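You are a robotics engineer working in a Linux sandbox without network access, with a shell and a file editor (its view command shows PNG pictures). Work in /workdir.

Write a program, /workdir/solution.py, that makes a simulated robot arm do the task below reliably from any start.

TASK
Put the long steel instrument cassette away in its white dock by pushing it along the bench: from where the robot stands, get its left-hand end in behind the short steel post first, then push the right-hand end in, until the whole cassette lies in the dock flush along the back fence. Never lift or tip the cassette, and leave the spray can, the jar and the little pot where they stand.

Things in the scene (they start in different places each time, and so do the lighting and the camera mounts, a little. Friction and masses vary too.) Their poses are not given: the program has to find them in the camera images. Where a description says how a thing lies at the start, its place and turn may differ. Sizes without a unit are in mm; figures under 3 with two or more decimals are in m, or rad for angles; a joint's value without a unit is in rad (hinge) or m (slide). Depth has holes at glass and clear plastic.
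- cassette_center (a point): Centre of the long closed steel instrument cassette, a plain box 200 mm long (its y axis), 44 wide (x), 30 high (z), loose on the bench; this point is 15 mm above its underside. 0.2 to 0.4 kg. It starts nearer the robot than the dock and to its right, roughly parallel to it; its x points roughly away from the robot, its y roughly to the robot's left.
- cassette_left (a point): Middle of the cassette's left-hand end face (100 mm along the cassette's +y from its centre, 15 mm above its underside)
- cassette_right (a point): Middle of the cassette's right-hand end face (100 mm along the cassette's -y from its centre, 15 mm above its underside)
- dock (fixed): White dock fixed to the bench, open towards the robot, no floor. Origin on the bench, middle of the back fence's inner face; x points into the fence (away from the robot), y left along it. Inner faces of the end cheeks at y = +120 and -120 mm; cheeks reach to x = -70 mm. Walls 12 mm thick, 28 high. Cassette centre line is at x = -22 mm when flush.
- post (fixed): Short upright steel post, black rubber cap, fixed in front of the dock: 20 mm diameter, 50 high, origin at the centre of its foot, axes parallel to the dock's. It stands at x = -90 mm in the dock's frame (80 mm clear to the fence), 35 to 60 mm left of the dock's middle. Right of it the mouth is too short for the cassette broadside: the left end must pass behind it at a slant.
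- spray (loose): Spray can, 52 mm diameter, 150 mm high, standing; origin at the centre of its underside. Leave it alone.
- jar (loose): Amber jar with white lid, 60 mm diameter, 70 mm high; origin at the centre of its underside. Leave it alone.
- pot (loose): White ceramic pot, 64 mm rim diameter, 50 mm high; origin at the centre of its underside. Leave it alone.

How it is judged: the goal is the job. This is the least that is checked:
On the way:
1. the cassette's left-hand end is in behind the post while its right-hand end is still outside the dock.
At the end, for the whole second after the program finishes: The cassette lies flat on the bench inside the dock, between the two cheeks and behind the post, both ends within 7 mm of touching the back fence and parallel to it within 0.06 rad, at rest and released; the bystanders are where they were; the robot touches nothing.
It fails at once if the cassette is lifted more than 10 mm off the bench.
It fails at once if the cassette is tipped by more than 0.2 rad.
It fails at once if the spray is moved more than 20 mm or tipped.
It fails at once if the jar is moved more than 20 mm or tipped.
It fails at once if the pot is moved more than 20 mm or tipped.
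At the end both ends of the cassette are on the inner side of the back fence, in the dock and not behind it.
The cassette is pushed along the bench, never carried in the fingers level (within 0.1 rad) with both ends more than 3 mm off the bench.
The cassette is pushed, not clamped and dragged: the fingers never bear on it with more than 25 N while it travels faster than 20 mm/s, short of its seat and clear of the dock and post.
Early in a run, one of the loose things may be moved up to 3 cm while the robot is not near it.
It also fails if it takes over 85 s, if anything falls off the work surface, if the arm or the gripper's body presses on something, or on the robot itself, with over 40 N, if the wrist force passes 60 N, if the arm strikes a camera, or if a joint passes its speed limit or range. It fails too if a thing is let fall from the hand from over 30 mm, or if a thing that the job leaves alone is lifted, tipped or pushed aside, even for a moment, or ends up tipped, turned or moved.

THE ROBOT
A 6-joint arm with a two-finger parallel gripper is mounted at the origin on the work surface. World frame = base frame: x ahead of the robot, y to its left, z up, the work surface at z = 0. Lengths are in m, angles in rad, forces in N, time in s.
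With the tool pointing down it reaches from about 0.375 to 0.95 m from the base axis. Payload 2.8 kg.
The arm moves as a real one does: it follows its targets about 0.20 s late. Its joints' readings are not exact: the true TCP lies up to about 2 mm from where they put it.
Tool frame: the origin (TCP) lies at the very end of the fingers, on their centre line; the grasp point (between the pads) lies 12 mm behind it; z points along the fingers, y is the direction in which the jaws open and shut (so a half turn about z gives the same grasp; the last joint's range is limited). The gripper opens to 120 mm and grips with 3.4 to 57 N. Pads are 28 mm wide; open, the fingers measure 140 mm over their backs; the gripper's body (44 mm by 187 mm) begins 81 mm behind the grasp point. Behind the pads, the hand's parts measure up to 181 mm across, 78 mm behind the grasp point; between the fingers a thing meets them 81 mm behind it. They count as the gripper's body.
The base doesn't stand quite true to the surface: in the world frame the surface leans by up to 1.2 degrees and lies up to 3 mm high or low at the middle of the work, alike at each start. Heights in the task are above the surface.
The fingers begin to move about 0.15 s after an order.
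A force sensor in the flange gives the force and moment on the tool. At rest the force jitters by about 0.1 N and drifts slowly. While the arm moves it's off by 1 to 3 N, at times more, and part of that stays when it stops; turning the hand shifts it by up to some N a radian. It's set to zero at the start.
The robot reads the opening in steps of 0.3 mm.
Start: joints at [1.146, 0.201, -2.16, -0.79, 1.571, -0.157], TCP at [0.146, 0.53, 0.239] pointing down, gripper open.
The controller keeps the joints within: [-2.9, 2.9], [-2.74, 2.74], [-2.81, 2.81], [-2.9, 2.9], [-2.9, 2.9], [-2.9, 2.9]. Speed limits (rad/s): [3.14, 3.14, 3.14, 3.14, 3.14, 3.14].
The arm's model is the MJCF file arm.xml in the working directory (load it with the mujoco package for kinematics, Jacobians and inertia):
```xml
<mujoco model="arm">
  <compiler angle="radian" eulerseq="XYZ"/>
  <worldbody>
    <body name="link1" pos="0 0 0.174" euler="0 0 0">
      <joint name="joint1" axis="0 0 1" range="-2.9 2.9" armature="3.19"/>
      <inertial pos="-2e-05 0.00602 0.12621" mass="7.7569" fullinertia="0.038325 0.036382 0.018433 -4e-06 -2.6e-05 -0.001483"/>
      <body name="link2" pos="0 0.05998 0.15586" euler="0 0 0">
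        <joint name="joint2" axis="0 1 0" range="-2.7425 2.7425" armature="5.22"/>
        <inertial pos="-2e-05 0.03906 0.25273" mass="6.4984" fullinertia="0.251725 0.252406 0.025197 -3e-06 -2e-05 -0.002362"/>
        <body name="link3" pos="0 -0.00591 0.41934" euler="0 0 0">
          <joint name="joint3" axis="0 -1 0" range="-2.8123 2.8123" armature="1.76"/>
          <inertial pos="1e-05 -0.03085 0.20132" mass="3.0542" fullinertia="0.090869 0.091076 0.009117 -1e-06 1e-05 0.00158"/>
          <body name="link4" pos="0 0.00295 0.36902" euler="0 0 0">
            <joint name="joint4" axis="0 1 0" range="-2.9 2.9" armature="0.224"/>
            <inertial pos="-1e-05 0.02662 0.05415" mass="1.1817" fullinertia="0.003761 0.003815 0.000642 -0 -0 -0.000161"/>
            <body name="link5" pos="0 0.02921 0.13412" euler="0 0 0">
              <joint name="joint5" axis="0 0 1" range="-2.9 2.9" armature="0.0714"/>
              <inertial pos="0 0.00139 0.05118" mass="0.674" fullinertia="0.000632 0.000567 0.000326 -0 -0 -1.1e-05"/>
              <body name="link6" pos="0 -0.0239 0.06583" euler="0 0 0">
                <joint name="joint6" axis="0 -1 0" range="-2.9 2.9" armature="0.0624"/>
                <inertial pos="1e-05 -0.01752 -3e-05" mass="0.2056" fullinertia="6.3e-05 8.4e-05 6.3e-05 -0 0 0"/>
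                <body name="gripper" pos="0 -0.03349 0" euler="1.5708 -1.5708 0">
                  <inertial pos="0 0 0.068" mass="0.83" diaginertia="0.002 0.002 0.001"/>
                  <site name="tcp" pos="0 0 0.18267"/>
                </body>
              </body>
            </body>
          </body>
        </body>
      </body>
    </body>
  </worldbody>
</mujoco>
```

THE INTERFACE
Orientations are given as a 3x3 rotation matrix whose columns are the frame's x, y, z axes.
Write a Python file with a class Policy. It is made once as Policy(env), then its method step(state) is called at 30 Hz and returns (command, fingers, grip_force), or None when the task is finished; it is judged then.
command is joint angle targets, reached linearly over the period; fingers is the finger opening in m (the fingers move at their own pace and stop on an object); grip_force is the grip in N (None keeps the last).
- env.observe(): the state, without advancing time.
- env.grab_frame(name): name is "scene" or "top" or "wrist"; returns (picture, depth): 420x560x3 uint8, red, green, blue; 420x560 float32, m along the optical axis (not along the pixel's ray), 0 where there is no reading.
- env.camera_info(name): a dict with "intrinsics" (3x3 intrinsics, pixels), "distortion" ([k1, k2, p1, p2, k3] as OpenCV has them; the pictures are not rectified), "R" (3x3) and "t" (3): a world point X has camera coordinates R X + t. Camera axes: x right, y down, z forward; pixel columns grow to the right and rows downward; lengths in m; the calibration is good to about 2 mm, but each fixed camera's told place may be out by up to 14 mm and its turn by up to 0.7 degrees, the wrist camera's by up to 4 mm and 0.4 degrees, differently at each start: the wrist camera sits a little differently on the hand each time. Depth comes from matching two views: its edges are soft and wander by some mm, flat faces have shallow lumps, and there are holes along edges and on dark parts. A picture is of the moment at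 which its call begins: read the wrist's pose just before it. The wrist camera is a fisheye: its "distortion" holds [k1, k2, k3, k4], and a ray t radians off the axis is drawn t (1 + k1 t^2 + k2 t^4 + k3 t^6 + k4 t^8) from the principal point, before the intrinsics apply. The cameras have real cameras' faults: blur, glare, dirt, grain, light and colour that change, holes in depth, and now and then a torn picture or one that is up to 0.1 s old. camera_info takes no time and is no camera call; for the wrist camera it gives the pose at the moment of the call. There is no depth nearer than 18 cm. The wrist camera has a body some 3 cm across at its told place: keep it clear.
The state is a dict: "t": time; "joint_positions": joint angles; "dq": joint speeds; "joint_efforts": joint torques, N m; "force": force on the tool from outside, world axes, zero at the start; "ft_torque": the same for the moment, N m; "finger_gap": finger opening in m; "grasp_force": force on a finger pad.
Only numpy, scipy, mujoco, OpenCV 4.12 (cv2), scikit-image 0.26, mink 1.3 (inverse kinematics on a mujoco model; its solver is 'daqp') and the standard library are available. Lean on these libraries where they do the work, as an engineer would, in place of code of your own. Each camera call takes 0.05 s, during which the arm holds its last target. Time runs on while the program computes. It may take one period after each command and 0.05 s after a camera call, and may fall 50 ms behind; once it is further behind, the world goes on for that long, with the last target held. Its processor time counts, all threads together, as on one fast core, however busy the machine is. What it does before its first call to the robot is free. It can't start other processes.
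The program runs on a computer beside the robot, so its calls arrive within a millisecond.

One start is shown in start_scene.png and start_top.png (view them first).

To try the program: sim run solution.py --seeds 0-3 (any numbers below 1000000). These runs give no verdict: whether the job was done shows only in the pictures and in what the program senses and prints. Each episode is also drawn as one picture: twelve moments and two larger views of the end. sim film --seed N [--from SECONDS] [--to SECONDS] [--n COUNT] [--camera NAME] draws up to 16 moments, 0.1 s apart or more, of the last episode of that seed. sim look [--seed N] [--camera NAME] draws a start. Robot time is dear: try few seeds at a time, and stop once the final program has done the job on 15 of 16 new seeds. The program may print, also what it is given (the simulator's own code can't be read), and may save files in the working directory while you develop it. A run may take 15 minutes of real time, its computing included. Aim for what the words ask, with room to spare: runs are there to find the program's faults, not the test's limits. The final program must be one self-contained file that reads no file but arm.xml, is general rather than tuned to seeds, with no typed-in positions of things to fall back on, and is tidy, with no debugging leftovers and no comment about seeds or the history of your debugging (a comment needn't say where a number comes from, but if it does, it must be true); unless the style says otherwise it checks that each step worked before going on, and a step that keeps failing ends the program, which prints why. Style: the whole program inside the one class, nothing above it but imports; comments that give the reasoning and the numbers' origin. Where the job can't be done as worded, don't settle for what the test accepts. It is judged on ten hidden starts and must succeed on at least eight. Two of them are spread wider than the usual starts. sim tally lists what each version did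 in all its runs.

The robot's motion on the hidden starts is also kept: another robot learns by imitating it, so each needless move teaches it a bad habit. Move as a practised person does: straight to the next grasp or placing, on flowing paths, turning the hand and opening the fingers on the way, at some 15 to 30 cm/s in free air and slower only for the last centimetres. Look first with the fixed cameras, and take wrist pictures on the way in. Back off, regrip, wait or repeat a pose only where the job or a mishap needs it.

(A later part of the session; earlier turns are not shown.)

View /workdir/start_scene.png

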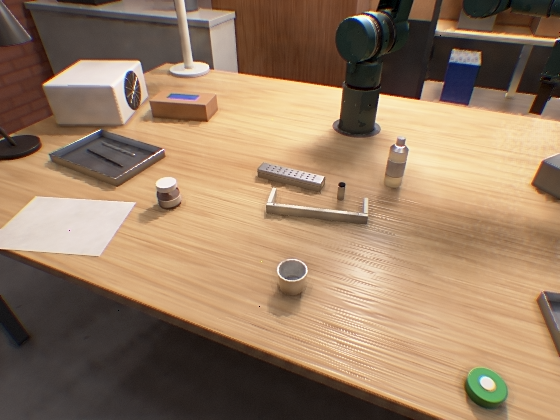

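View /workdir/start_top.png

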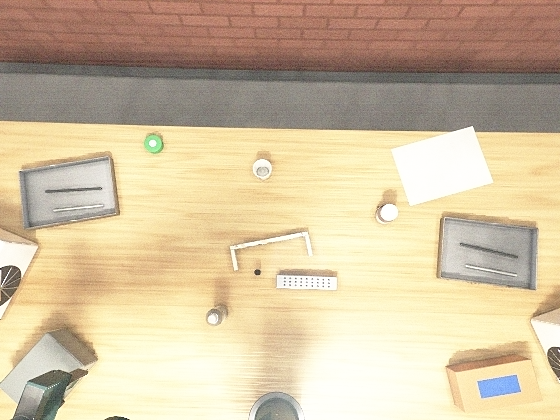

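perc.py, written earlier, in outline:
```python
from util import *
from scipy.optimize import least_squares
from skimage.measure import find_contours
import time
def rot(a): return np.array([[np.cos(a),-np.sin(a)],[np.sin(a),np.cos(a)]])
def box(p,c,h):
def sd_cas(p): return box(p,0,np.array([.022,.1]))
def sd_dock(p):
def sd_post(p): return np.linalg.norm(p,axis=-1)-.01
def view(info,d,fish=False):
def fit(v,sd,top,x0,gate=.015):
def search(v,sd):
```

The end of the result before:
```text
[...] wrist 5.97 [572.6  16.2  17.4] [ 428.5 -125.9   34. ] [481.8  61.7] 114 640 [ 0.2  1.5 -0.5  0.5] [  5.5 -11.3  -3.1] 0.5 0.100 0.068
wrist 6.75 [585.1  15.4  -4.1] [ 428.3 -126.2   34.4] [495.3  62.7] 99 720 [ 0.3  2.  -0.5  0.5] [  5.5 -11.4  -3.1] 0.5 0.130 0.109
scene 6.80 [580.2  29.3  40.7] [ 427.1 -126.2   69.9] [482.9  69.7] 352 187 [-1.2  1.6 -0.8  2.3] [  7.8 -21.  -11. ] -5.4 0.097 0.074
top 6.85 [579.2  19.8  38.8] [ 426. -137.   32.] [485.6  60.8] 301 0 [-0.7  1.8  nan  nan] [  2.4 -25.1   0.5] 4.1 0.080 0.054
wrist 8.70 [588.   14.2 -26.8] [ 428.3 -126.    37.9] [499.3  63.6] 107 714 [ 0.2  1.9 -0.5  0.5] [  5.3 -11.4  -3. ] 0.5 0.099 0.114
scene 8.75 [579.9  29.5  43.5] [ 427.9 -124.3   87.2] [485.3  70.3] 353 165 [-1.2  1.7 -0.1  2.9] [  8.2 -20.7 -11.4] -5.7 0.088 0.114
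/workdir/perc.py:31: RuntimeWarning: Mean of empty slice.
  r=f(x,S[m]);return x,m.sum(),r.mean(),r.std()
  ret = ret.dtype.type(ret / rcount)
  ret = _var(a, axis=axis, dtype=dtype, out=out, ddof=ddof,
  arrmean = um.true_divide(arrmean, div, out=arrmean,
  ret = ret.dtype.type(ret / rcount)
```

```bash
cd /workdir; cat > plan.py <<'E'
import numpy as np,time
from perc import box
def to_local(pose,p):
    d=p-pose[...,None,:2];c,s=np.cos(pose[...,2:]),np.sin(pose[...,2:])
    return np.stack([c*d[...,0]+s*d[...,1],c*d[...,1]-s*d[...,0]],-1)
def sweep(a,b,n=9): 
    u=np.linspace(0,1,n)[:,None];return a[...,None,:]*(1-u)+b[...,None,:]*u
def clear(P,yp):
    q=to_local(P,np.array([[-.09,yp],[-.07,-.12],[-.07,-.132]]))
    d=(box(q,0,np.array([.022,.1]))-[.01,0,0]).min(-1)
    return np.minimum(d,.12-(P[...,1]+.1*np.cos(P[...,2])+.022*abs(np.sin(P[...,2])))).min(-1)
F=np.array([[x,y] for x in(-.022,.022) for y in(-.1,.1)])
def line(a,b):
    P=sweep(a,b,3);d=b-a;c,s=np.cos(P[...,2]),np.sin(P[...,2])
    vx=c*d[:,:1]+s*d[:,1:2];vy=c*d[:,1:2]-s*d[:,:1];w=d[:,2:,None]
    ux=vx[...,None]-w*F[:,1];uy=vy[...,None]+w*F[:,0];n=np.hypot(ux,uy)+1e-9;ux/=n;uy/=n
    return ux.sum(-1),uy.sum(-1),(F[:,0]*uy-F[:,1]*ux).sum(-1)
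ph,s,t=[g.ravel() for g in np.meshgrid(np.radians(np.arange(15,29,1.5)),np.arange(-.07,-.035,.003),np.arange(-.21,-.09,.008))]
n=np.c_[np.cos(ph),-np.sin(ph)];u=np.c_[np.sin(ph),np.cos(ph)]
B=np.c_[s[:,None]*n+t[:,None]*u,-ph]
tc=np.minimum((-.004-(s+.022)*n[:,0])/u[:,0]-.1,-s*n[:,1]/u[:,1])
C=np.c_[s[:,None]*n+tc[:,None]*u,-ph];D=np.c_[0*s-.022,np.clip(C[:,1]+.005,-1,0),0*s]
def best(A,yp,mu=.35):
    A=np.broadcast_to(A,B.shape);fx,fy,m=line(A,B);e=-(m+.022*fy)/np.maximum(fx,1e-6)
    ok=((fx>0)&(abs(fy)<mu*fx)&(e>-.03)&(e<.07)).all(-1)
    c=np.minimum(np.minimum(clear(sweep(A,B),yp),clear(sweep(B,C),yp)),clear(sweep(C,D),yp))
    c[~ok]=-1;k=c.argmax();return c[k],B[k],C[k]
if __name__=='__main__':
  np.set_printoptions(precision=0,suppress=True,linewidth=200)
  for yp in(.035,.06):
    print(yp,[v*1e3 for v in best(np.array([-.165,-.11,-.1]),yp)])
    for x in(-.13,-.15,-.18):
      print('x',x,' y=-180..-55')
      for th in(-.35,-.25,-.12,0,.12,.25):
        print('  %5.2f'%th,np.array([max(best(np.array([x,y,th]),yp)[0]*1e3,-99) for y in(-.18,-.155,-.13,-.11,-.085,-.07,-.055)]))
E
python3 plan.py
python3 - <<'E'
from perc import *
import mujoco
np.set_printoptions(precision=0,suppress=True,linewidth=200)
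for i in range(12):
    D=pickle.load(open(f'data/g_{i:02d}.pkl','rb'))
    v=view(D['top_info'],D['top'][0][1]);sd,d0=search(v,sd_dock);sc,c0=search(v,sd_cas)
    P=v['P'][v['ok']&(v['h']>.1)];P=P[(P[:,0]>.25)&(abs(P[:,1])<.5)&(P[:,2]<.2)&(P[:,0]<1)];s=np.r_[np.median(P[:,:2],0),0]
    print(i,len(P),s*1e3,rel(d0,s)*1e3,rel(c0,s)*1e3)
log,fr=pickle.load(open('data/ex.pkl','rb'))
t=np.array([s['t'] for s,q in log]);Q=np.array([s['joint_positions'] for s,q in log]);U=np.array([q for s,q in log]);V=np.array([s['dq'] for s,q in log])
tt=np.arange(0,t[-1],.002)
from scipy.signal import lfilter
kn=np.sort(np.r_[t,t+1/30-1e-6]);
for j in range(6):
    u=np.interp(tt,kn,np.c_[np.r_[U[0,j],U[:-1,j]],U[:,j]].ravel())
    def f(x):
        y=u-u[0]
        for T in x[1:]: a=np.exp(-.002/T);y=lfilter([1-a],[1,-a],y)
        return (np.interp(t-x[0],tt,y)+u[0]-Q[:,j])[t>1.2]
    r=least_squares(f,[.02,.12,.03],bounds=(1e-3,1));print(j,r.x*1e3,r.fun.std())
E
```

```text
0.035 [np.float64(9.565116618833672), array([-109., -132., -367.]), array([ -60.,   -4., -367.])]
x -0.13  y=-180..-55
  -0.35 [  6.  10.  10.  10.  10.   2. -12.]
  -0.25 [  6.   7.  10.  10.  10.   2. -13.]
  -0.12 [ -0.   3.   7.  10.  10.   0. -12.]
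   0.00 [-10.  -4.   2.   3.   6.  -1. -99.]
   0.12 [-99. -99. -99. -13.  -7. -99. -99.]
   0.25 [-99 -99 -99 -99 -99 -99 -99]
x -0.15  y=-180..-55
  -0.35 [ 6. 10. 10. 10. 10.  9. -4.]
  -0.25 [ 6. 10. 10. 10. 10.  9. -3.]
  -0.12 [ 4. 10. 10. 10. 10.  8. -4.]
   0.00 [ 3.  4.  6.  7. 10.  4. -9.]
   0.12 [-13.  -7.  -1.  -7.   2.  -0. -99.]
   0.25 [-99 -99 -99 -99 -99 -99 -99]
x -0.18  y=-180..-55
  -0.35 [ 6. 10. 10. 10. 10. 10. 10.]
  -0.25 [ 6. 10. 10. 10. 10. 10. 10.]
  -0.12 [ 6. 10. 10. 10. 10. 10.  8.]
   0.00 [ 3. 10. 10. 10. 10. 10.  2.]
   0.12 [  3.   3.   6.   7.   7.   5. -99.]
   0.25 [-99. -99. -16. -22. -16. -99. -99.]
0.06 [np.float64(16.62328977238208), array([-119., -124., -419.]), array([ -65.,   -3., -419.])]
x -0.13  y=-180..-55
  -0.35 [10. 11. 16. 17. 17. 17. 12.]
  -0.25 [10. 10. 12. 14. 17. 17. 11.]
  -0.12 [-0.  3. 10. 12. 14. 14.  9.]
   0.00 [-10.  -4.   5.   6.   7.   7. -99.]
   0.12 [-99. -99. -99. -13.  -7. -99. -99.]
   0.25 [-99 -99 -99 -99 -99 -99 -99]
x -0.15  y=-180..-55
  -0.35 [10. 17. 17. 17. 17. 17. 17.]
  -0.25 [10. 16. 17. 17. 17. 17. 17.]
  -0.12 [ 7. 14. 14. 16. 17. 17. 16.]
   0.00 [ 6.  7. 10. 12. 14. 14. 14.]
   0.12 [-13.  -7.  -1.  -7.   2.   7. -99.]
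   0.25 [-99 -99 -99 -99 -99 -99 -99]
x -0.18  y=-180..-55
  -0.35 [10. 17. 17. 17. 17. 17. 17.]
  -0.25 [10. 17. 17. 17. 17. 17. 17.]
  -0.12 [10. 17. 17. 17. 17. 17. 17.]
   0.00 [ 7. 12. 16. 16. 17. 17. 17.]
   0.12 [  6.   7.   7.  10.  12.  12. -99.]
   0.25 [-99. -99. -16. -22. -16. -99. -99.]
0 175 [482. 232.   0.] [-240.   61.  240.] [-115.  129.  480.]
1 235 [391. 341.   0.] [-164.  133. -180.] [  13.  294. -240.]
2 195 [482. 307.   0.] [-271.  275.  180.] [-167.  359.  360.]
3 218 [395. 249.   0.] [-171.  240.  -60.] [-10. 390. -60.]
4 236 [422. 342.   0.] [-279.  317.  180.] [-151.  426.  240.]
5 194 [407. 309.   0.] [-263.  276.  120.] [-127.  349.  240.]
6 248 [393. 313.   0.] [-246.  307.   60.] [  -4.  465. -120.]
7 218 [409. 254.   0.] [-316.  190.  120.] [-194.  292.  240.]
8 254 [390. 257.   0.] [-277.  192. -120.] [-134.  305.    0.]
9 209 [380. 349.   0.] [-293.  379. -120.] [-233.  464.  120.]
10 199 [434. 331.   0.] [-255.  250.  180.] [-109.  335.  240.]
11 192 [445. 249.   0.] [-191.  275.  180.] [-60. 385. 240.]
0 [ 53. 131.  16.] 0.0006654857588420734
1 [ 79. 100.  33.] 0.0007541873584721354
2 [ 64. 162.   1.] 0.0032492007041672287
3 [27. 88. 88.] 0.0007496426925865146
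4 [ 20. 120.  30.] 0.0001826761914808555
5 [25. 89. 89.] 0.00017680309758550612
```

```bash
cd /workdir; cat > solution.py <<'E'
from collections import deque, namedtuple

import cv2
import mink
import mujoco
import numpy as np
from scipy.optimize import least_squares
from skimage.measure import find_contours


class Policy:
    """Pushes the cassette into its dock; the fingers never close on it.

    The usual job is three strokes:
      side  both open fingers push the near face until the cassette lies at a
            slant in the lane between the post and the right cheek;
      end   the shut fingers push the right end, so the left end runs in behind the post;
      seat  the shut fingers push the right end home until the fence is felt.
    A cassette that no side stroke can bring into the lane gets a short stroke first:
      swing  its right end is pushed back towards the robot, or
      shift  its left end is pushed to the right, away from the post.

    The top camera finds everything. Its mount is too uncertain to push by, so the
    wrist camera measures again on the way in, and on each hop between strokes, where
    it checks the last stroke. Only depth is used, as the light varies too much.

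    Poses are (x, y, yaw): the dock's in the world, all others in the dock's frame.
    """

    # Sizes from the task, in m.
    CASSETTE_HALF = np.array([0.022, 0.100])
    CHEEK_Y, CHEEK_TIP_X, WALL = 0.120, -0.070, 0.012
    POST_X, POST_Y_RANGE, POST_RADIUS = -0.090, (0.035, 0.060), 0.010
    HEIGHT = {"cassette": 0.030, "dock": 0.028, "post": 0.050}
    SPRAY_RADIUS, SPRAY_HEIGHT = 0.026, 0.150
    FINGER_HALF = np.array([0.014, 0.005])
    BODY_HALF = np.array([0.022, 0.094])
    OPEN, SHUT = 0.120, 0.0

    # Per stroke: the TCP in the cassette's frame at contact (half the cassette plus
    # half the finger), the direction of the push, and the finger opening. The hand's
    # yaw is always the cassette's, so a flat of the finger meets a flat of the box.
    GRIPS = {
        "side": ((-0.036, 0.020), (1, 0), OPEN),
        "end": ((0.0, -0.110), (0, 1), SHUT),
        "seat": ((-0.036, -0.050), (1, 0), SHUT),
        "swing": ((0.036, -0.145), (-1, 0), OPEN),  # only the left finger touches
        "shift": ((0.0, 0.110), (0, -1), SHUT),
    }
    STANDOFF = 0.012  # landing gap: twice the wrist camera's and joints' errors together
    PUSH_H = 0.012    # fingertip height: below the cassette's middle, so it cannot tip
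    LOOK_H = 0.055    # from here up the cassette is beyond the camera's 18 cm blind range
    HOP_H = 0.070     # clears the post by 20 mm
    AIR_SPEED, HOP_SPEED, PUSH_SPEED, SEAT_SPEED = 0.27, 0.18, 0.09, 0.02
    SEAT_FORCE = 8.0    # N, above sliding friction (under 4 N) plus sensor error (3 N)
    BUMP_FORCE = 12.0   # N, anywhere else this means that something is in the way
    SEATED_GAP = 0.004  # accepted at either end; the task allows 7 mm
    MAX_STROKES = 8

    # The goal point runs along straight legs at 60 Hz, and a 0.35 s window rounds
    # the corners. Commands lead by half the arm's 0.2 s lag.
    TICK, WINDOW, LEAD = 1 / 60, 21, 0.10

    Stroke = namedtuple("Stroke", "kind start end tcp room")
    View = namedtuple("View", "xy height plane eye eye_height outline")

    def __init__(self, env):
        cv2.setNumThreads(1)
        self.env = env
        model = mujoco.MjModel.from_xml_path("arm.xml")
        self.commanded = mink.Configuration(model)
        self.measured = mink.Configuration(model)
        self.tcp_task = mink.FrameTask("tcp", "site", position_cost=1.0, orientation_cost=0.5)
        self.limits = [mink.ConfigurationLimit(model)]
        self.weights = np.hanning(self.WINDOW + 2)[1:-1]
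        self.weights /= self.weights.sum()
        self.rays = {name: self.pixel_rays(name) for name in ("top", "wrist")}

        self.dock = self.cassette = self.post_y = self.spray = self.plane = None
        self.dock_fixes = []
        self.dock_sure = False
        self.stroke = None
        self.gap = self.OPEN
        self.route = []

        self.state = env.observe()
        self.commanded.update(self.state["joint_positions"])
        self.hold()
        self.clock = None
        self.job = self.do_job()

    def step(self, state):
        self.state = state
        try:
            next(self.job)
        except StopIteration:
            print("Done: the cassette lies flush in the dock.")
            return None
        except RuntimeError as why:
            print(f"Stopped: {why}.")
            return None
        return self.next_command(), self.gap, 5.0

    # ------------------------------------------------------------------ the job

    def do_job(self):
        yield from self.survey()
        self.stroke = self.choose_stroke()
        yield from self.fly(self.swoop())
        for _ in range(self.MAX_STROKES):
            if self.stroke is None:
                break
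            away = yield from self.push(self.stroke)
            yield from self.fly(self.hop(away))
        yield from self.arrive()
        if self.stroke is not None:
            raise RuntimeError(f"the cassette is not seated after {self.MAX_STROKES} strokes")

    def survey(self):
        """Finds the dock, post, cassette and spray can with the top camera."""
        for _ in range(5):
            view = self.take_view("top")
            # The dock opens towards the robot, somewhere within its reach.
            self.dock = self.locate(view, "dock", np.array([0.65, 0.0, 0.0]), 0.40, 0.8)
            if self.dock is not None:
                self.post_y = self.find_post(view, self.dock)
                # The cassette lies before the dock and to its right.
                near = self.compose(self.dock, np.array([-0.17, -0.12, 0.0]))
                cassette = self.locate(view, "cassette", near, 0.16, 0.7, self.dock)
                if self.post_y is not None and cassette is not None:
                    self.cassette = self.relative(self.dock, cassette)
                    self.plane = view.plane
                    self.find_spray(view, 0.45)
                    return
            yield
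        raise RuntimeError("the top camera cannot find the dock, the post and the cassette")

    def fly(self, path):
        """Follows path() to above the next stroke, looking and correcting on the way."""
        self.route = path()
        if (yield from self.look_until_sure(path)):
            return
        # A clear view from higher up, at rest, is the last resort.
        self.route = [(self.airborne(np.array([-0.12, -0.05, 0.0]), 0.20), self.HOP_SPEED)]
        yield from self.arrive()
        if not (yield from self.look_until_sure(None)):
            raise RuntimeError("the wrist camera cannot make out the dock and the cassette")
        self.stroke = self.choose_stroke()
        self.route = [(self.hover(), self.HOP_SPEED)]

    def look_until_sure(self, path):
        """Takes wrist pictures until the cassette's pose is confirmed from close by."""
        next_look, late_looks = 0.0, 0
        while late_looks < 5:
            yield
            hand = self.hand()
            to_go = np.linalg.norm(hand[:2] - self.hover()[:2]) if path else 0.0
            high = hand[2] - self.bench_z(hand) > self.LOOK_H
            # The dock comes into view some 0.3 m before the end of the way in.
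            if not high or to_go > 0.30 or self.state["t"] < next_look:
                continue
            next_look = self.state["t"] + 0.25
            late_looks += not self.route
            first_approach = not self.dock_sure or hand[2] > 0.12
            confirmed = yield from self.look()
            if path:
                if confirmed:
                    self.stroke = self.choose_stroke()
                self.route = path()[-max(len(self.route), 1):]
            if confirmed and self.stroke is not None:
                self.gap = self.GRIPS[self.stroke.kind][2]
            # Things may be moved while the hand is still far off, so the last word is a near one.
            if confirmed and (to_go < 0.13 or not first_approach):
                return True
        return False

    def look(self):
        """One wrist picture. True if it agrees with the last belief about the cassette.

        A stale or torn picture gives a wrong pose, so no picture is trusted alone.
        """
        view = self.take_view("wrist")
        yield
        if not self.dock_sure:
            self.fix_dock(view)
            yield
        self.find_spray(view, 0.45)
        if not self.dock_fixes:
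            return False
        seen = self.locate(view, "cassette", self.compose(self.dock, self.cassette),
                           0.05, 0.24, self.dock)
        yield
        if seen is None:
            return False
        before, self.cassette = self.cassette, self.relative(self.dock, seen)
        return self.dock_sure and self.apart(before, self.cassette) < 0.006

    def fix_dock(self, view):
        """Settles the dock, post and bench once two wrist pictures agree on them."""
        dock = self.locate(view, "dock", self.dock, 0.04, 0.06)
        post_y = None if dock is None else self.find_post(view, dock)
        if post_y is None:
            return
        fix = np.r_[dock, post_y, view.plane]
        for earlier in self.dock_fixes:
            if self.apart(earlier[:3], dock) < 0.003:
                fix, self.dock_sure = (fix + earlier) / 2, True
                break
        self.dock_fixes.append(fix)
        self.dock, self.post_y, self.plane = fix[:3], fix[3], fix[4:]

    def push(self, stroke):
        """Lands beside the cassette and makes the stroke. Returns the way to back off."""
        _, direction, self.gap = self.GRIPS[stroke.kind]
        # The fingers close the last 5 cm well before the hand is down.
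        while abs(self.state["finger_gap"] - self.gap) > 0.05:
            yield
        contact = np.r_[stroke.tcp, 0.0]
        back = -np.r_[direction, 0.0]
        rest_force = self.state["force"].copy()

        def at(share, standoff=0.0, height=self.PUSH_H):
            pose = stroke.start + share * (stroke.end - stroke.start)
            return self.waypoint(self.compose(pose, contact + standoff * back), height)

        self.route += [(at(0, self.STANDOFF, 0.035), self.HOP_SPEED),
                       (at(0, self.STANDOFF), 0.10), (at(0), 0.06)]
        if stroke.kind == "seat":
            # Slow from 6 mm short of the fence, and on beyond it until the fence is felt.
            short = 1 - 0.006 / max(np.linalg.norm(at(1)[:2] - at(0)[:2]), 0.006)
            self.route += [(at(short), self.PUSH_SPEED * 0.8), (at(1, -0.010), self.SEAT_SPEED)]
        else:
            self.route += [(at(share), self.PUSH_SPEED) for share in (0.25, 0.5, 0.75, 1)]
        limit = self.SEAT_FORCE if stroke.kind == "seat" else self.BUMP_FORCE

        while not self.arrived():
            yield
            if np.linalg.norm(self.state["force"] - rest_force) > limit:
                self.hold()
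                break

        # If the hand got down, the cassette should lie against the fingers.
        hand = self.hand()
        pose = self.relative(self.dock, hand[[0, 1, 3]])
        if hand[2] - self.bench_z(hand) < self.PUSH_H + 0.010:
            self.cassette = self.compose(pose, -contact)
        if stroke.kind == "seat":
            self.stroke = None
        else:
            self.stroke = self.choose_stroke(guess=True)
        return self.turn(back[:2], hand[3])

    # ------------------------------------------------------------------ planning

    def choose_stroke(self, guess=False):
        """The next stroke for the cassette as it lies, or None once it is seated.

        With guess, the pose is only expected, so finding no stroke is not yet a failure.
        """
        pose = self.cassette
        fence_gap = -pose[0] - self.CASSETTE_HALF[0] + self.CASSETTE_HALF[1] * abs(pose[2])
        if fence_gap < self.SEATED_GAP and abs(pose[1]) < 0.025:
            return None
        seat = self.plan_seat(pose)
        if seat.room > 0:
            return seat
        end = self.plan_end(pose)
        if end.room > 0.002:
            return end
        # 7 mm covers the wrist camera's error. A plan once begun is kept down to
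        # 4 mm, so that measuring noise does not make the hand change its mind.
        begun = guess or (self.stroke is not None and self.stroke.kind == "side")
        side = self.plan_side(pose)
        if side.room > (0.004 if begun else 0.007):
            return side
        best = max([end, side, self.plan_opening(pose)], key=lambda stroke: stroke.room)
        if best.room < 0 and not guess:
            raise RuntimeError("no push has room to bring the cassette into the dock")
        return best

    def plan_seat(self, pose):
        left_end = self.compose(pose, np.array([0.0, self.CASSETTE_HALF[1], 0.0]))
        behind_post = left_end[0] > self.POST_X and left_end[1] > self.post_y
        home = self.home(pose)
        room = self.room(pose, home, "seat") if behind_post else -1.0
        return self.Stroke("seat", pose, home, self.GRIPS["seat"][0], room)

    def plan_end(self, pose):
        """Along the cassette's length, steering by as little as a 28 mm flat can hold."""
        steer = np.linspace(-0.06, 0.06, 7)
        starts = np.tile(pose, (len(steer), 1))
        ends = self.lane_end(starts, steer)
        room = np.minimum(self.room(starts, ends, "end"), self.room(ends, self.home(ends), "seat"))
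        room[ends[:, 1] < max(pose[1] + 0.005, -0.025)] = -1.0
        best = np.argmax(np.minimum(room, 0.010) - 0.02 * abs(steer))
        return self.Stroke("end", pose, ends[best], self.GRIPS["end"][0], room[best])

    def plan_side(self, pose):
        """To the place in a lane that leaves most room for this and the later strokes."""
        lanes, lane_room = self.lanes()
        line, slip = self.line_of_push(pose, lanes)
        best = self.Stroke("side", pose, pose, self.GRIPS["side"][0], -1.0)
        # The hand moves right along the face only if that clearly helps (the spray can).
        for hand_y in (0.020, 0.0, -0.020):
            # The cassette keeps to both fingers while the force passes between them
            # (they are 65 mm to either side; 15 mm are kept spare) and does not slip.
            steady = ((abs(line - hand_y) < 0.050) & (slip < 0.35)).all(axis=1)
            if not steady.any():
                continue
            ends, tcp = lanes[steady], (self.GRIPS["side"][0][0], hand_y)
            room = np.minimum(self.room(pose, ends, "side", tcp), lane_room[steady])
            pick = np.argmax(np.minimum(room, 0.014) - 0.006 * slip[steady].max(axis=1))
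            if room[pick] > best.room + 0.002:
                best = self.Stroke("side", pose, ends[pick], tcp, room[pick])
            if best.room > 0.009:
                break
        return best

    def plan_opening(self, pose):
        """The shortest swing or shift after which a side stroke has good room."""
        half = np.array([0.0, self.CASSETTE_HALF[1], 0.0])
        options = []
        for size in (0.025, 0.040, 0.060, 0.080):
            # Pushed near one end, a box turns about its other end.
            turned = self.compose(pose, half - [0, 0, size / (2 * half[1])])
            for kind, end in (("swing", self.compose(turned, -half)),
                              ("shift", self.compose(pose, np.array([0.0, -size, 0.0])))):
                room = min(self.room(pose, end, kind), self.plan_side(end).room)
                options.append(self.Stroke(kind, pose, end, self.GRIPS[kind][0], room))
                if room > 0.009:
                    return options[-1]
        return max(options, key=lambda stroke: stroke.room)

    def lanes(self):
        """Slanted poses from which an end and a seat stroke get home, with their room."""
        key = (self.post_y, tuple(self.dock))
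        if getattr(self, "lanes_key", None) != key:
            slant, across, along = (grid.ravel() for grid in np.meshgrid(
                np.radians(np.arange(15, 29, 1.5)),
                np.arange(-0.072, -0.035, 0.003), np.arange(-0.23, -0.09, 0.008)))
            poses = np.c_[self.turn(np.c_[across, along], -slant), -slant]
            ends = self.lane_end(poses, 0.0)
            room = np.minimum(self.room(poses, ends, "end"), self.room(ends, self.home(ends), "seat"))
            keep = (room > 0.002) & (ends[:, 1] > -0.020)
            self.lanes_key, self.lanes_found = key, (poses[keep], room[keep])
        return self.lanes_found

    def lane_end(self, poses, steer):
        """Where an end stroke stops: 4 mm from the fence, or level with the dock's middle."""
        yaw = poses[:, 2] + steer
        heading = self.turn(np.array([0.0, 1.0]), poses[:, 2] + steer / 2)
        corner_x = poses[:, 0] + self.turn(self.CASSETTE_HALF, yaw)[:, 0]
        travel = np.minimum((-0.004 - corner_x) / np.maximum(heading[:, 0], 1e-3),
                            -poses[:, 1] / heading[:, 1])
        return np.c_[poses[:, :2] + travel[:, None] * heading, yaw]

    def home(self, poses):
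        """The flush pose that a seat stroke leads to, well clear of both cheeks."""
        home = np.zeros_like(poses)
        home[..., 0] = -self.CASSETTE_HALF[0]
        home[..., 1] = np.clip(poses[..., 1] + 0.005, -0.008, 0.008)
        return home

    def line_of_push(self, start, ends):
        """Where on the near face the force must act for each motion, and its slant.

        The bench's friction is put at the four corners, where it resists turning most.
        """
        move = ends - start
        yaw = start[2] + move[:, 2:] * [0.0, 0.5, 1.0]
        corners = self.CASSETTE_HALF * [[1, 1], [1, -1], [-1, 1], [-1, -1]]
        slide = (self.turn(move[:, None, :2], -yaw)[:, :, None]
                 + move[:, 2, None, None, None] * corners[:, ::-1] * [-1, 1])
        slide /= np.linalg.norm(slide, axis=-1, keepdims=True) + 1e-9
        moment = (corners[:, 0] * slide[..., 1] - corners[:, 1] * slide[..., 0]).sum(axis=-1)
        ahead, sideways = np.maximum(slide[..., 0].sum(axis=-1), 1e-6), slide[..., 1].sum(axis=-1)
        return -(moment + self.CASSETTE_HALF[0] * sideways) / ahead, abs(sideways) / ahead

    def room(self, start, end, kind, tcp=None):
        """The least gap that cassette and hand keep to the obstacles during a stroke."""
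        usual_tcp, direction, gap = self.GRIPS[kind]
        share = np.linspace(0, 1, 9)[:, None]
        poses = start[..., None, :] * (1 - share) + end[..., None, :] * share
        outer = self.CHEEK_Y + self.WALL
        obstacles = np.array([[self.POST_X, self.post_y], [self.CHEEK_TIP_X, -self.CHEEK_Y],
                              [self.CHEEK_TIP_X, -outer], [self.CHEEK_TIP_X / 2, -outer]])
        radii = np.array([self.POST_RADIUS, 0, 0, 0])
        local = self.turn(obstacles - poses[..., None, :2], -poses[..., None, 2])
        room = (self.box_distance(local, self.CASSETTE_HALF) - radii).min(axis=-1)
        reach_left = (poses[..., 1] + self.CASSETTE_HALF[1] * np.cos(poses[..., 2])
                      + self.CASSETTE_HALF[0] * abs(np.sin(poses[..., 2])))
        room = np.minimum(room, self.CHEEK_Y - reach_left)

        # The hand begins the stroke at its landing place.
        hand = np.array(tcp or usual_tcp) - self.STANDOFF * (share == 0) * direction
        fingers = abs(local - hand[:, None]) - [0, gap / 2 + self.FINGER_HALF[1]]
        room = np.minimum(room, (self.box_distance(fingers, self.FINGER_HALF) - radii).min(axis=-1))
        if self.spray is not None:
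            # Only the can is tall enough to meet the gripper's body. Its place is known
            # less well and it must not even be brushed, so its gap counts half.
            can = self.turn(self.spray - poses[..., :2], -poses[..., 2]) - hand
            room = np.minimum(room, (self.box_distance(can, self.BODY_HALF) - self.SPRAY_RADIUS) / 2)
        return room.min(axis=-1)

    # ------------------------------------------------------------------ paths and motion

    def swoop(self):
        """The way in: one curve that passes before the dock, so the wrist camera sees it."""
        start = self.goal.copy()

        def path():
            end = self.hover()
            bend = self.compose(self.dock, np.array([0.02, 0.09, 0.0]))[:2]
            route = []
            for u in np.linspace(0, 1, 21)[1:]:
                xy = (1 - u) ** 2 * start[:2] + 2 * u * (1 - u) * bend + u ** 2 * end[:2]
                z = start[2] + (end[2] - start[2]) * u ** 5
                yaw = end[3] + (start[3] - end[3]) * (1 - min(u / 0.75, 1)) ** 1.5
                speed = np.interp(u, [0.7, 0.9], [self.AIR_SPEED, self.HOP_SPEED])
                route.append((self.over_spray(np.r_[xy, z, yaw]), speed))
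            return route
        return path

    def hop(self, away):
        """From the end of a stroke, off the cassette's face and over to the next one."""
        clear = self.goal + np.r_[0.005 * away, 0.002, 0.0]
        up = clear + np.r_[0.004 * away, 0.0, 0.0]
        up[2] = max(up[2], self.bench_z(up) + self.HOP_H - 0.005)
        return lambda: [(clear, 0.10), (up, self.HOP_SPEED), (self.hover(), self.HOP_SPEED)]

    def hover(self):
        """Above the landing place of the next stroke, or above the seated cassette."""
        if self.stroke is None:
            return self.airborne(np.array([-0.07, -0.03, 0.0]), 0.12)
        landing = np.array(self.stroke.tcp) - self.STANDOFF * np.array(self.GRIPS[self.stroke.kind][1])
        return self.airborne(self.compose(self.stroke.start, np.r_[landing, 0.0]), self.HOP_H)

    def airborne(self, pose, height):
        return self.over_spray(self.waypoint(pose, height))

    def waypoint(self, pose, height):
        """(x, y, z, yaw) in the world for a pose in the dock's frame."""
        world = self.compose(self.dock, pose)
        return np.r_[world[:2], self.bench_z(world) + height, world[2]]

    def over_spray(self, point):
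        """Raises a waypoint where the open fingers come within 3 cm of the can."""
        if self.spray is None:
            return point
        can = self.compose(self.dock, np.r_[self.spray, 0.0])[:2]
        spread = self.FINGER_HALF + [0, self.OPEN / 2 + self.FINGER_HALF[1]]
        gap = self.box_distance(self.turn(can - point[:2], -point[3]), spread) - self.SPRAY_RADIUS
        floor = self.bench_z(point) + self.SPRAY_HEIGHT + 0.04 - 2 * max(gap - 0.03, 0)
        return np.r_[point[:2], max(point[2], floor), point[3]]

    def bench_z(self, point):
        return self.plane[:2] @ point[:2] + self.plane[2]

    def tool_pose(self, point):
        """The TCP's frame for a waypoint.

        Nearer the base than the arm reaches pointing down (0.375 m), the hand leans
        outwards so that the wrist, 0.216 m up, stays where it would be at that reach.
        It leans about the height of the cassette's top edge, where it then touches.
        """
        lean = np.clip((0.385 - np.hypot(*point[:2])) / 0.216, 0.0, 0.3)
        rotation = mink.SO3.from_rpy_radians(np.pi, lean, point[3])
        pivot = self.HEIGHT["cassette"] - self.PUSH_H
        return mink.SE3.from_rotation_and_translation(
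            rotation, point[:3] + pivot * (rotation.as_matrix()[:, 2] + [0, 0, 1]))

    def hand(self):
        """The waypoint at which the hand is, by the joints' readings."""
        self.measured.update(self.state["joint_positions"])
        frame = self.measured.get_transform_frame_to_world("tcp", "site")
        axes = frame.rotation().as_matrix()
        pivot = self.HEIGHT["cassette"] - self.PUSH_H
        return np.r_[frame.translation() - pivot * (axes[:, 2] + [0, 0, 1]),
                     np.arctan2(axes[1, 0], axes[0, 0])]

    def hold(self):
        """Drops the route and stops where the hand is."""
        self.route = []
        self.goal = self.hand()
        self.trail = deque([self.goal] * (self.WINDOW + 1), maxlen=self.WINDOW + 1)

    def arrived(self):
        if self.route:
            return False
        # Once the goal has stood for the whole window, a sagging arm gains little by waiting.
        stood = np.array_equal(self.trail[0], self.goal)
        slow = abs(self.state["dq"]).max() < 0.01
        return np.linalg.norm((self.hand() - self.goal)[:2]) < 0.001 and (
            abs(self.hand()[2] - self.goal[2]) < 0.004) or (stood and slow)

    def arrive(self):
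        while not self.arrived():
            yield

    def next_command(self):
        # Go by the clock, so that the time a picture takes does not slow the hand.
        now = self.env.observe()["t"]
        ticks = 2 if self.clock is None else int(np.clip(round((now - self.clock) / self.TICK), 1, 6))
        self.clock = now
        for _ in range(ticks):
            time_left = self.TICK
            while self.route and time_left > 0:
                target, speed = self.route[0]
                # A turn counts as the travel of a point 0.1 m out, like the cassette's end.
                needed = np.linalg.norm((target - self.goal) * [1, 1, 1, 0.1]) / speed
                if needed <= time_left:
                    self.goal = self.route.pop(0)[0]
                else:
                    self.goal = self.goal + (target - self.goal) * time_left / needed
                time_left -= needed
            self.trail.append(self.goal)
        trail = np.array(self.trail)
        point, before = self.weights @ trail[1:], self.weights @ trail[:-1]
        self.tcp_task.set_target(self.tool_pose(point + (point - before) * self.LEAD / self.TICK))
        for _ in range(2):
            velocity = mink.solve_ik(self.commanded, [self.tcp_task], 1.0, "daqp",
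                                     damping=1e-6, limits=self.limits)
            self.commanded.integrate_inplace(velocity, 1.0)
        return self.commanded.q.copy()

    # ------------------------------------------------------------------ seeing

    def pixel_rays(self, name):
        """Rays at unit depth; every second pixel is plenty for the close wrist camera."""
        info = self.env.camera_info(name)
        stride = 2 if name == "wrist" else 1
        pixels = np.stack(np.meshgrid(np.arange(0.0, 560, stride), np.arange(0.0, 420, stride)), axis=-1)
        undistort = cv2.fisheye.undistortPoints if name == "wrist" else cv2.undistortPoints
        flat = undistort(pixels.reshape(-1, 1, 2), info["intrinsics"], np.asarray(info["distortion"]))
        # Where the fisheye model has no inverse, in the very corners, OpenCV gives huge values.
        flat[abs(flat).max(axis=-1) > 2] = 0
        rays = np.dstack([flat.reshape(pixels.shape), np.ones(pixels.shape[:2])])
        return rays.astype(np.float32), stride

    def take_view(self, name):
        """Heights above the bench, and the rays along which things 15 mm high end."""
        info = self.env.camera_info(name)
        rays, stride = self.rays[name]
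        depth = self.env.grab_frame(name)[1][::stride, ::stride]
        valid = (depth > 0) & rays[..., :2].any(axis=-1)
        eye = -info["R"].T @ info["t"]
        rays = cv2.transform(rays, info["R"].T)
        points = rays * depth[..., None] + eye.astype(np.float32)

        # The bench is most of what lies about z = 0 in front of the robot.
        sample = points[::4, ::4][valid[::4, ::4]]
        sample = sample[(abs(sample - [0.55, 0, 0]) < [0.35, 0.45, 0.04]).all(axis=1)]
        if len(sample) < 100:
            return None
        design = np.c_[sample[:, :2], np.ones(len(sample))]
        plane = np.array([0.0, 0.0, np.median(sample[:, 2])])
        for band in (0.012, 0.006, 0.004):
            near = abs(design @ plane - sample[:, 2]) < band
            plane = np.linalg.lstsq(design[near], sample[near, 2], rcond=None)[0]
        normal = np.r_[-plane[:2], 1.0]
        height = points @ normal.astype(np.float32) - np.float32(plane[2])

        # Half the height of dock and cassette is the level that soft edges do not shift.
        # Pinholes are filled; outlines along larger holes or tall things are left out.
        weight = cv2.blur(valid.astype(np.float32), (3, 3))
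        filled = np.where(valid, height, cv2.blur(height * valid, (3, 3)) / np.maximum(weight, 0.1))
        usable = cv2.erode(((weight > 0.4) & (filled < 0.065)).astype(np.uint8), np.ones((3, 3))) > 0
        contours = find_contours(filled, 0.015, mask=usable)
        if not contours:
            return None
        pixels = np.vstack(contours)[None, :30000, ::-1].astype(np.float32)
        edge_rays = cv2.remap(rays, pixels, None, cv2.INTER_LINEAR)[0]
        outline = edge_rays[:, :2] / -(edge_rays @ normal)[:, None]
        return self.View(points[valid][:, :2], height[valid], plane,
                         eye[:2], eye @ normal - plane[2], outline)

    def locate(self, view, thing, guess, reach, turn, dock=None):
        """The world pose of a thing within reach and turn of guess, or None.

        Given the dock's pose, the dock and the post are ignored as clutter.
        """
        if view is None:
            return None
        pose = self.match(view, thing, guess, reach, turn, dock)
        return None if pose is None else self.fit(view, thing, pose, dock)

    def match(self, view, thing, guess, reach, turn, dock):
        """Coarse pose: slides the thing's footprint over a plan of the heights."""
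        cell = 0.004
        size = {"dock": 40, "cassette": 32, "post": 7}[thing]  # cells; holds it at any turn
        span = int(reach / cell) + size
        index = np.rint((view.xy - guess[:2]) / cell).astype(int) + span
        inside = (index.min(axis=1) >= 0) & (index.max(axis=1) <= 2 * span)
        height = view.height[inside]
        raised = (height > 0.015) & (height < self.HEIGHT[thing] + 0.012)
        if dock is not None:
            raised[raised] = self.fixture_distance(view.xy[inside][raised], dock) > 0.004
        plan = np.zeros((2 * span + 1,) * 2, np.float32)
        plan[tuple(index[inside][height < 0.010].T)] = -1
        plan[tuple(index[inside][raised].T)] = 1

        grid = np.stack(np.mgrid[-size:size + 1, -size:size + 1], axis=-1) * cell
        # A perfect match scores 2, bare bench 0; a good half of the thing may be hidden.
        best, pose = 0.5, None
        for yaw in guess[2] + np.linspace(-turn, turn, 2 * round(turn / 0.06) + 1):
            distance = self.distance(thing, self.turn(grid, -yaw))
            body, rim = distance < 0, (distance > 0.005) & (distance < 0.018)
            template = (body / body.sum() - rim / rim.sum()).astype(np.float32)
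            _, score, _, at = cv2.minMaxLoc(cv2.matchTemplate(plan, template, cv2.TM_CCORR))
            if score > best:
                best, pose = score, np.r_[guess[:2] + (np.array(at[::-1]) + size - span) * cell, yaw]
        return pose

    def fit(self, view, thing, pose, dock):
        """Fine pose: each outline ray must just graze the thing's part above 15 mm."""
        drop = view.eye_height - np.linspace(0.015, self.HEIGHT[thing], 4)
        rays = view.eye + view.outline[:, None] * drop[:, None]
        rays = rays[np.linalg.norm(rays[:, 0] - pose[:2], axis=1) < 0.18]
        if dock is not None:
            rays = rays[self.fixture_distance(rays, dock).min(axis=1) > 0.004]

        def miss(pose, rays):
            return self.distance(thing, self.turn(rays - pose[:2], -pose[2])).min(axis=1)

        for gate in (0.007, 0.004):
            near = rays[abs(miss(pose, rays)) < gate]
            if len(near) < (8 if thing == "post" else 60):
                return None
            near, start = near[::1 + len(near) // 250], pose
            # The weak pull to the start holds whatever a partial view leaves open.
            pose = least_squares(lambda p: np.r_[miss(p, near), (p - start) * [0.1, 0.1, 0.01]],
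                                 start, loss="soft_l1", f_scale=0.0015, x_scale=[1, 1, 10],
                                 max_nfev=8).x
        return pose

    def find_post(self, view, dock):
        """The post's y in the dock's frame, or None."""
        guess = self.compose(dock, np.array([self.POST_X, np.mean(self.POST_Y_RANGE), 0.0]))
        post = self.locate(view, "post", guess, 0.024, 0.0)
        return None if post is None else float(np.clip(self.relative(dock, post)[1], *self.POST_Y_RANGE))

    def find_spray(self, view, reach):
        """Updates the can's place from its top; nothing else near the work is that tall."""
        if view is None:
            return
        top = view.xy[abs(view.height - (self.SPRAY_HEIGHT - 0.010)) < 0.020]
        top = self.turn(top - self.dock[:2], -self.dock[2])
        around, reach = (self.cassette[:2], 0.55) if self.spray is None else (self.spray, 0.07)
        # The robot's own base is left out by its place.
        base = self.relative(self.dock, np.zeros(3))[:2]
        top = top[(np.linalg.norm(top - around, axis=1) < reach) & (np.linalg.norm(top - base, axis=1) > 0.2)]
        if len(top) >= 15:
            self.spray = np.median(top, axis=0)

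    # ------------------------------------------------------------------ plane geometry

    def distance(self, thing, points):
        """Signed distance from a thing's footprint, in its own frame."""
        if thing == "cassette":
            return self.box_distance(points, self.CASSETTE_HALF)
        if thing == "post":
            return np.hypot(points[..., 0], points[..., 1]) - self.POST_RADIUS
        points = np.stack([points[..., 0], abs(points[..., 1])], axis=-1)
        half = self.WALL / 2
        fence = self.box_distance(points - [half, 0], [half, self.CHEEK_Y + self.WALL])
        cheek = self.box_distance(points - [self.CHEEK_TIP_X / 2, self.CHEEK_Y + half],
                                  [-self.CHEEK_TIP_X / 2, half])
        return np.minimum(fence, cheek)

    def fixture_distance(self, points, dock):
        """Distance of world points from the dock and the post."""
        local = self.turn(points - dock[:2], -dock[2])
        return np.minimum(self.distance("dock", local),
                          self.distance("post", local - [self.POST_X, self.post_y]))

    @staticmethod
    def box_distance(points, half):
        x, y = abs(points[..., 0]) - half[0], abs(points[..., 1]) - half[1]
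        return np.hypot(np.maximum(x, 0), np.maximum(y, 0)) + np.minimum(np.maximum(x, y), 0)

    @staticmethod
    def turn(points, angle):
        cos, sin, x, y = np.cos(angle), np.sin(angle), points[..., 0], points[..., 1]
        return np.stack([cos * x - sin * y, sin * x + cos * y], axis=-1)

    def compose(self, frame, pose):
        return np.r_[frame[:2] + self.turn(pose[:2], frame[2]), frame[2] + pose[2]]

    def relative(self, frame, pose):
        return np.r_[self.turn(pose[:2] - frame[:2], -frame[2]), pose[2] - frame[2]]

    @staticmethod
    def apart(a, b):
        """How far two poses differ, a turn counted at 0.1 m from the centre."""
        return np.linalg.norm((a - b) * [1, 1, 0.1])
E
cat > offline.py <<'E'
import pickle,time,numpy as np
from solution import Policy
np.set_printoptions(precision=1,suppress=True,linewidth=200)
class Env:
    def __init__(s,D): s.D=D
    def observe(s): return s.D['state']
    def camera_info(s,n): return s.D[n+'_info']
    def grab_frame(s,n): return s.D[n][0]
def make(i):
    e=Env(pickle.load(open(f'data/g_{i:02d}.pkl','rb')));p=Policy(e);list(p.survey());return e,p
if __name__=='__main__':
  for i in range(12):
    t=time.process_time();e,p=make(i);t1=time.process_time();s=p.choose_stroke();t2=time.process_time()
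    print(i,p.dock*1e3,p.cassette*1e3,round(p.post_y*1e3),p.spray*1e3,s.kind,s.end*1e3,s.tcp,round(s.room*1e3,1),'%.3f %.3f'%(t1-t,t2-t1))
  e,p=make(3);log,fr=pickle.load(open('data/ex.pkl','rb'))
  for n,st,i,f in fr:
    if n!='wrist':continue
    e.D['wrist_info']=i;e.D['wrist']=[f];t0=time.process_time();v=p.take_view('wrist');t1=time.process_time()
    d=p.locate(v,'dock',p.dock,.04,.06);py=p.find_post(v,d) if d is not None else None;t2=time.process_time()
    c=p.locate(v,'cassette',p.compose(p.dock,p.cassette),.05,.24,np.array([.5803,.032,.038]));t3=time.process_time();p.find_spray(v,1)
    print(d if d is None else d*1e3,py,c if c is None else c*1e3,p.spray*1e3,np.diff([t0,t1,t2,t3])*1e3)
E
OPENBLAS_NUM_THREADS=1 python3 offline.py
```

```text
0 [ 699.3  114.5 -225.2] [-162.2  -89.4 -229.9] 59 [-237.8   68.2] side [-101.3 -106.3 -340.3] (-0.036, 0.02) 9.7 0.373 0.042
1 [575.6 239.3 201.6] [-163.6 -155.    29.1] 47 [-160.4  139.3] side [-115.8 -162.2 -314.2] (-0.036, 0.02) 8.2 0.356 0.036
2 [ 696.9  -13.5 -191.6] [-170.1 -110.3 -166.5] 53 [-271.5  276.3] side [-113.1 -124.2 -392.7] (-0.036, 0.02) 14.6 0.471 0.062
3 [579.3  19.5  40. ] [-159.  -150.5   -8. ] 47 [-175.9  239.4] side [-118.5 -158.  -366.5] (-0.036, 0.02) 9.7 0.477 0.051
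4 [ 637.6  -20.2 -183.3] [-152.5 -117.8  -45.6] 45 [-278.8  319.2] side [-109.8 -127.1 -366.5] (-0.036, 0.02) 11.3 0.499 0.040
5 [ 633.4    6.4 -103.6] [-179.2  -85.5 -139. ] 47 [-257.5  280. ] side [-109.8 -106.5 -418.9] (-0.036, 0.02) 12.3 0.444 0.052
6 [620.   -6.8 -54.4] [-159.3 -151.3  165.6] 50 [-245.2  310.4] swing [-171.7 -152.6   40.6] (0.036, -0.145) 9.1 0.479 0.050
7 [ 696.    26.4 -127.6] [-155.9 -123.1  -91.2] 57 [-315.4  190.7] side [-116.2 -131.6 -392.7] (-0.036, 0.02) 16.0 0.469 0.050
8 [685.9  98.1 111.9] [-176.1 -125.1 -111.3] 45 [-275.1  194.5] side [-119.2 -138.9 -392.7] (-0.036, 0.02) 11.3 0.408 0.041
9 [717.1   7.8 119.9] [-179.5 -126.2 -221. ] 58 [-293.7  381.8] side [-126.1 -143.1 -418.9] (-0.036, 0.02) 14.8 0.452 0.046
10 [ 638.5   39.5 -174.3] [-165.2  -91.3  -71. ] 35 [-252.3  254.5] side [ -98.4 -105.7 -366.5] (-0.036, 0.02) 9.7 0.391 0.043
11 [ 582.9  -58.3 -196.8] [-153.4 -113.   -20.4] 55 [-195.6  275.8] side [-106.6 -121.4 -340.3] (-0.036, 0.02) 11.4 0.372 0.039
None None None [-175.9  239.4] [12.2 11.4 15.1]
[579.2  32.6  38.2] 0.045479531843617395 None [-168.8  258.1] [15.1 49.4 21.8]
[579.6  32.2  40.4] 0.04601642184895084 None [-167.4  253.6] [15.8 46.8 15. ]
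[579.7  32.4  39.2] 0.04525566647189556 [ 427.6 -121.6   35.2] [-167.4  253.6] [13.1 46.6 33.8]
[580.1  31.6  38.4] 0.04511719406610211 [ 427.4 -123.7   48.1] [-167.4  253.6] [15.9 50.5 33.3]
[580.   31.5  38.8] 0.04582165871447385 [ 428.  -125.    41.8] [-167.4  253.6] [11.8 42.9 23.8]
[580.1  31.2  39. ] 0.04600301782366304 [ 428.4 -125.4   31.2] [-167.4  253.6] [ 8.6 29.1 21.3]
[580.1  30.9  38.7] 0.046307467215346634 [ 428.5 -125.7   33.1] [-167.4  253.6] [10.6 33.4 27.8]
[580.1  31.   38.5] 0.04543723921382326 [ 428.1 -125.7   28. ] [-167.4  253.6] [ 8.8 39.9 21.5]
[580.   31.   37.4] 0.04603297448851551 [ 428.4 -125.7   30.7] [-167.4  253.6] [ 8.  33.9 29.1]
[579.9  30.8  38.4] 0.04625092214537035 [ 428.3 -125.6   33. ] [-167.4  253.6] [12.  53.  29.7]
[579.7  30.6  39.5] 0.04637265954225812 [ 428.4 -125.7   33.8] [-167.4  253.6] [13.5 32.  21.9]
None None [ 428.5 -126.    34.2] [-167.4  253.6] [ 9.7 11.5 33. ]
None None [ 428.3 -126.2   34.7] [-167.4  253.6] [12.5  9.7 40.1]
None None [ 428.3 -126.    38.3] [-167.4  253.6] [ 8.7  9.4 31.8]
```

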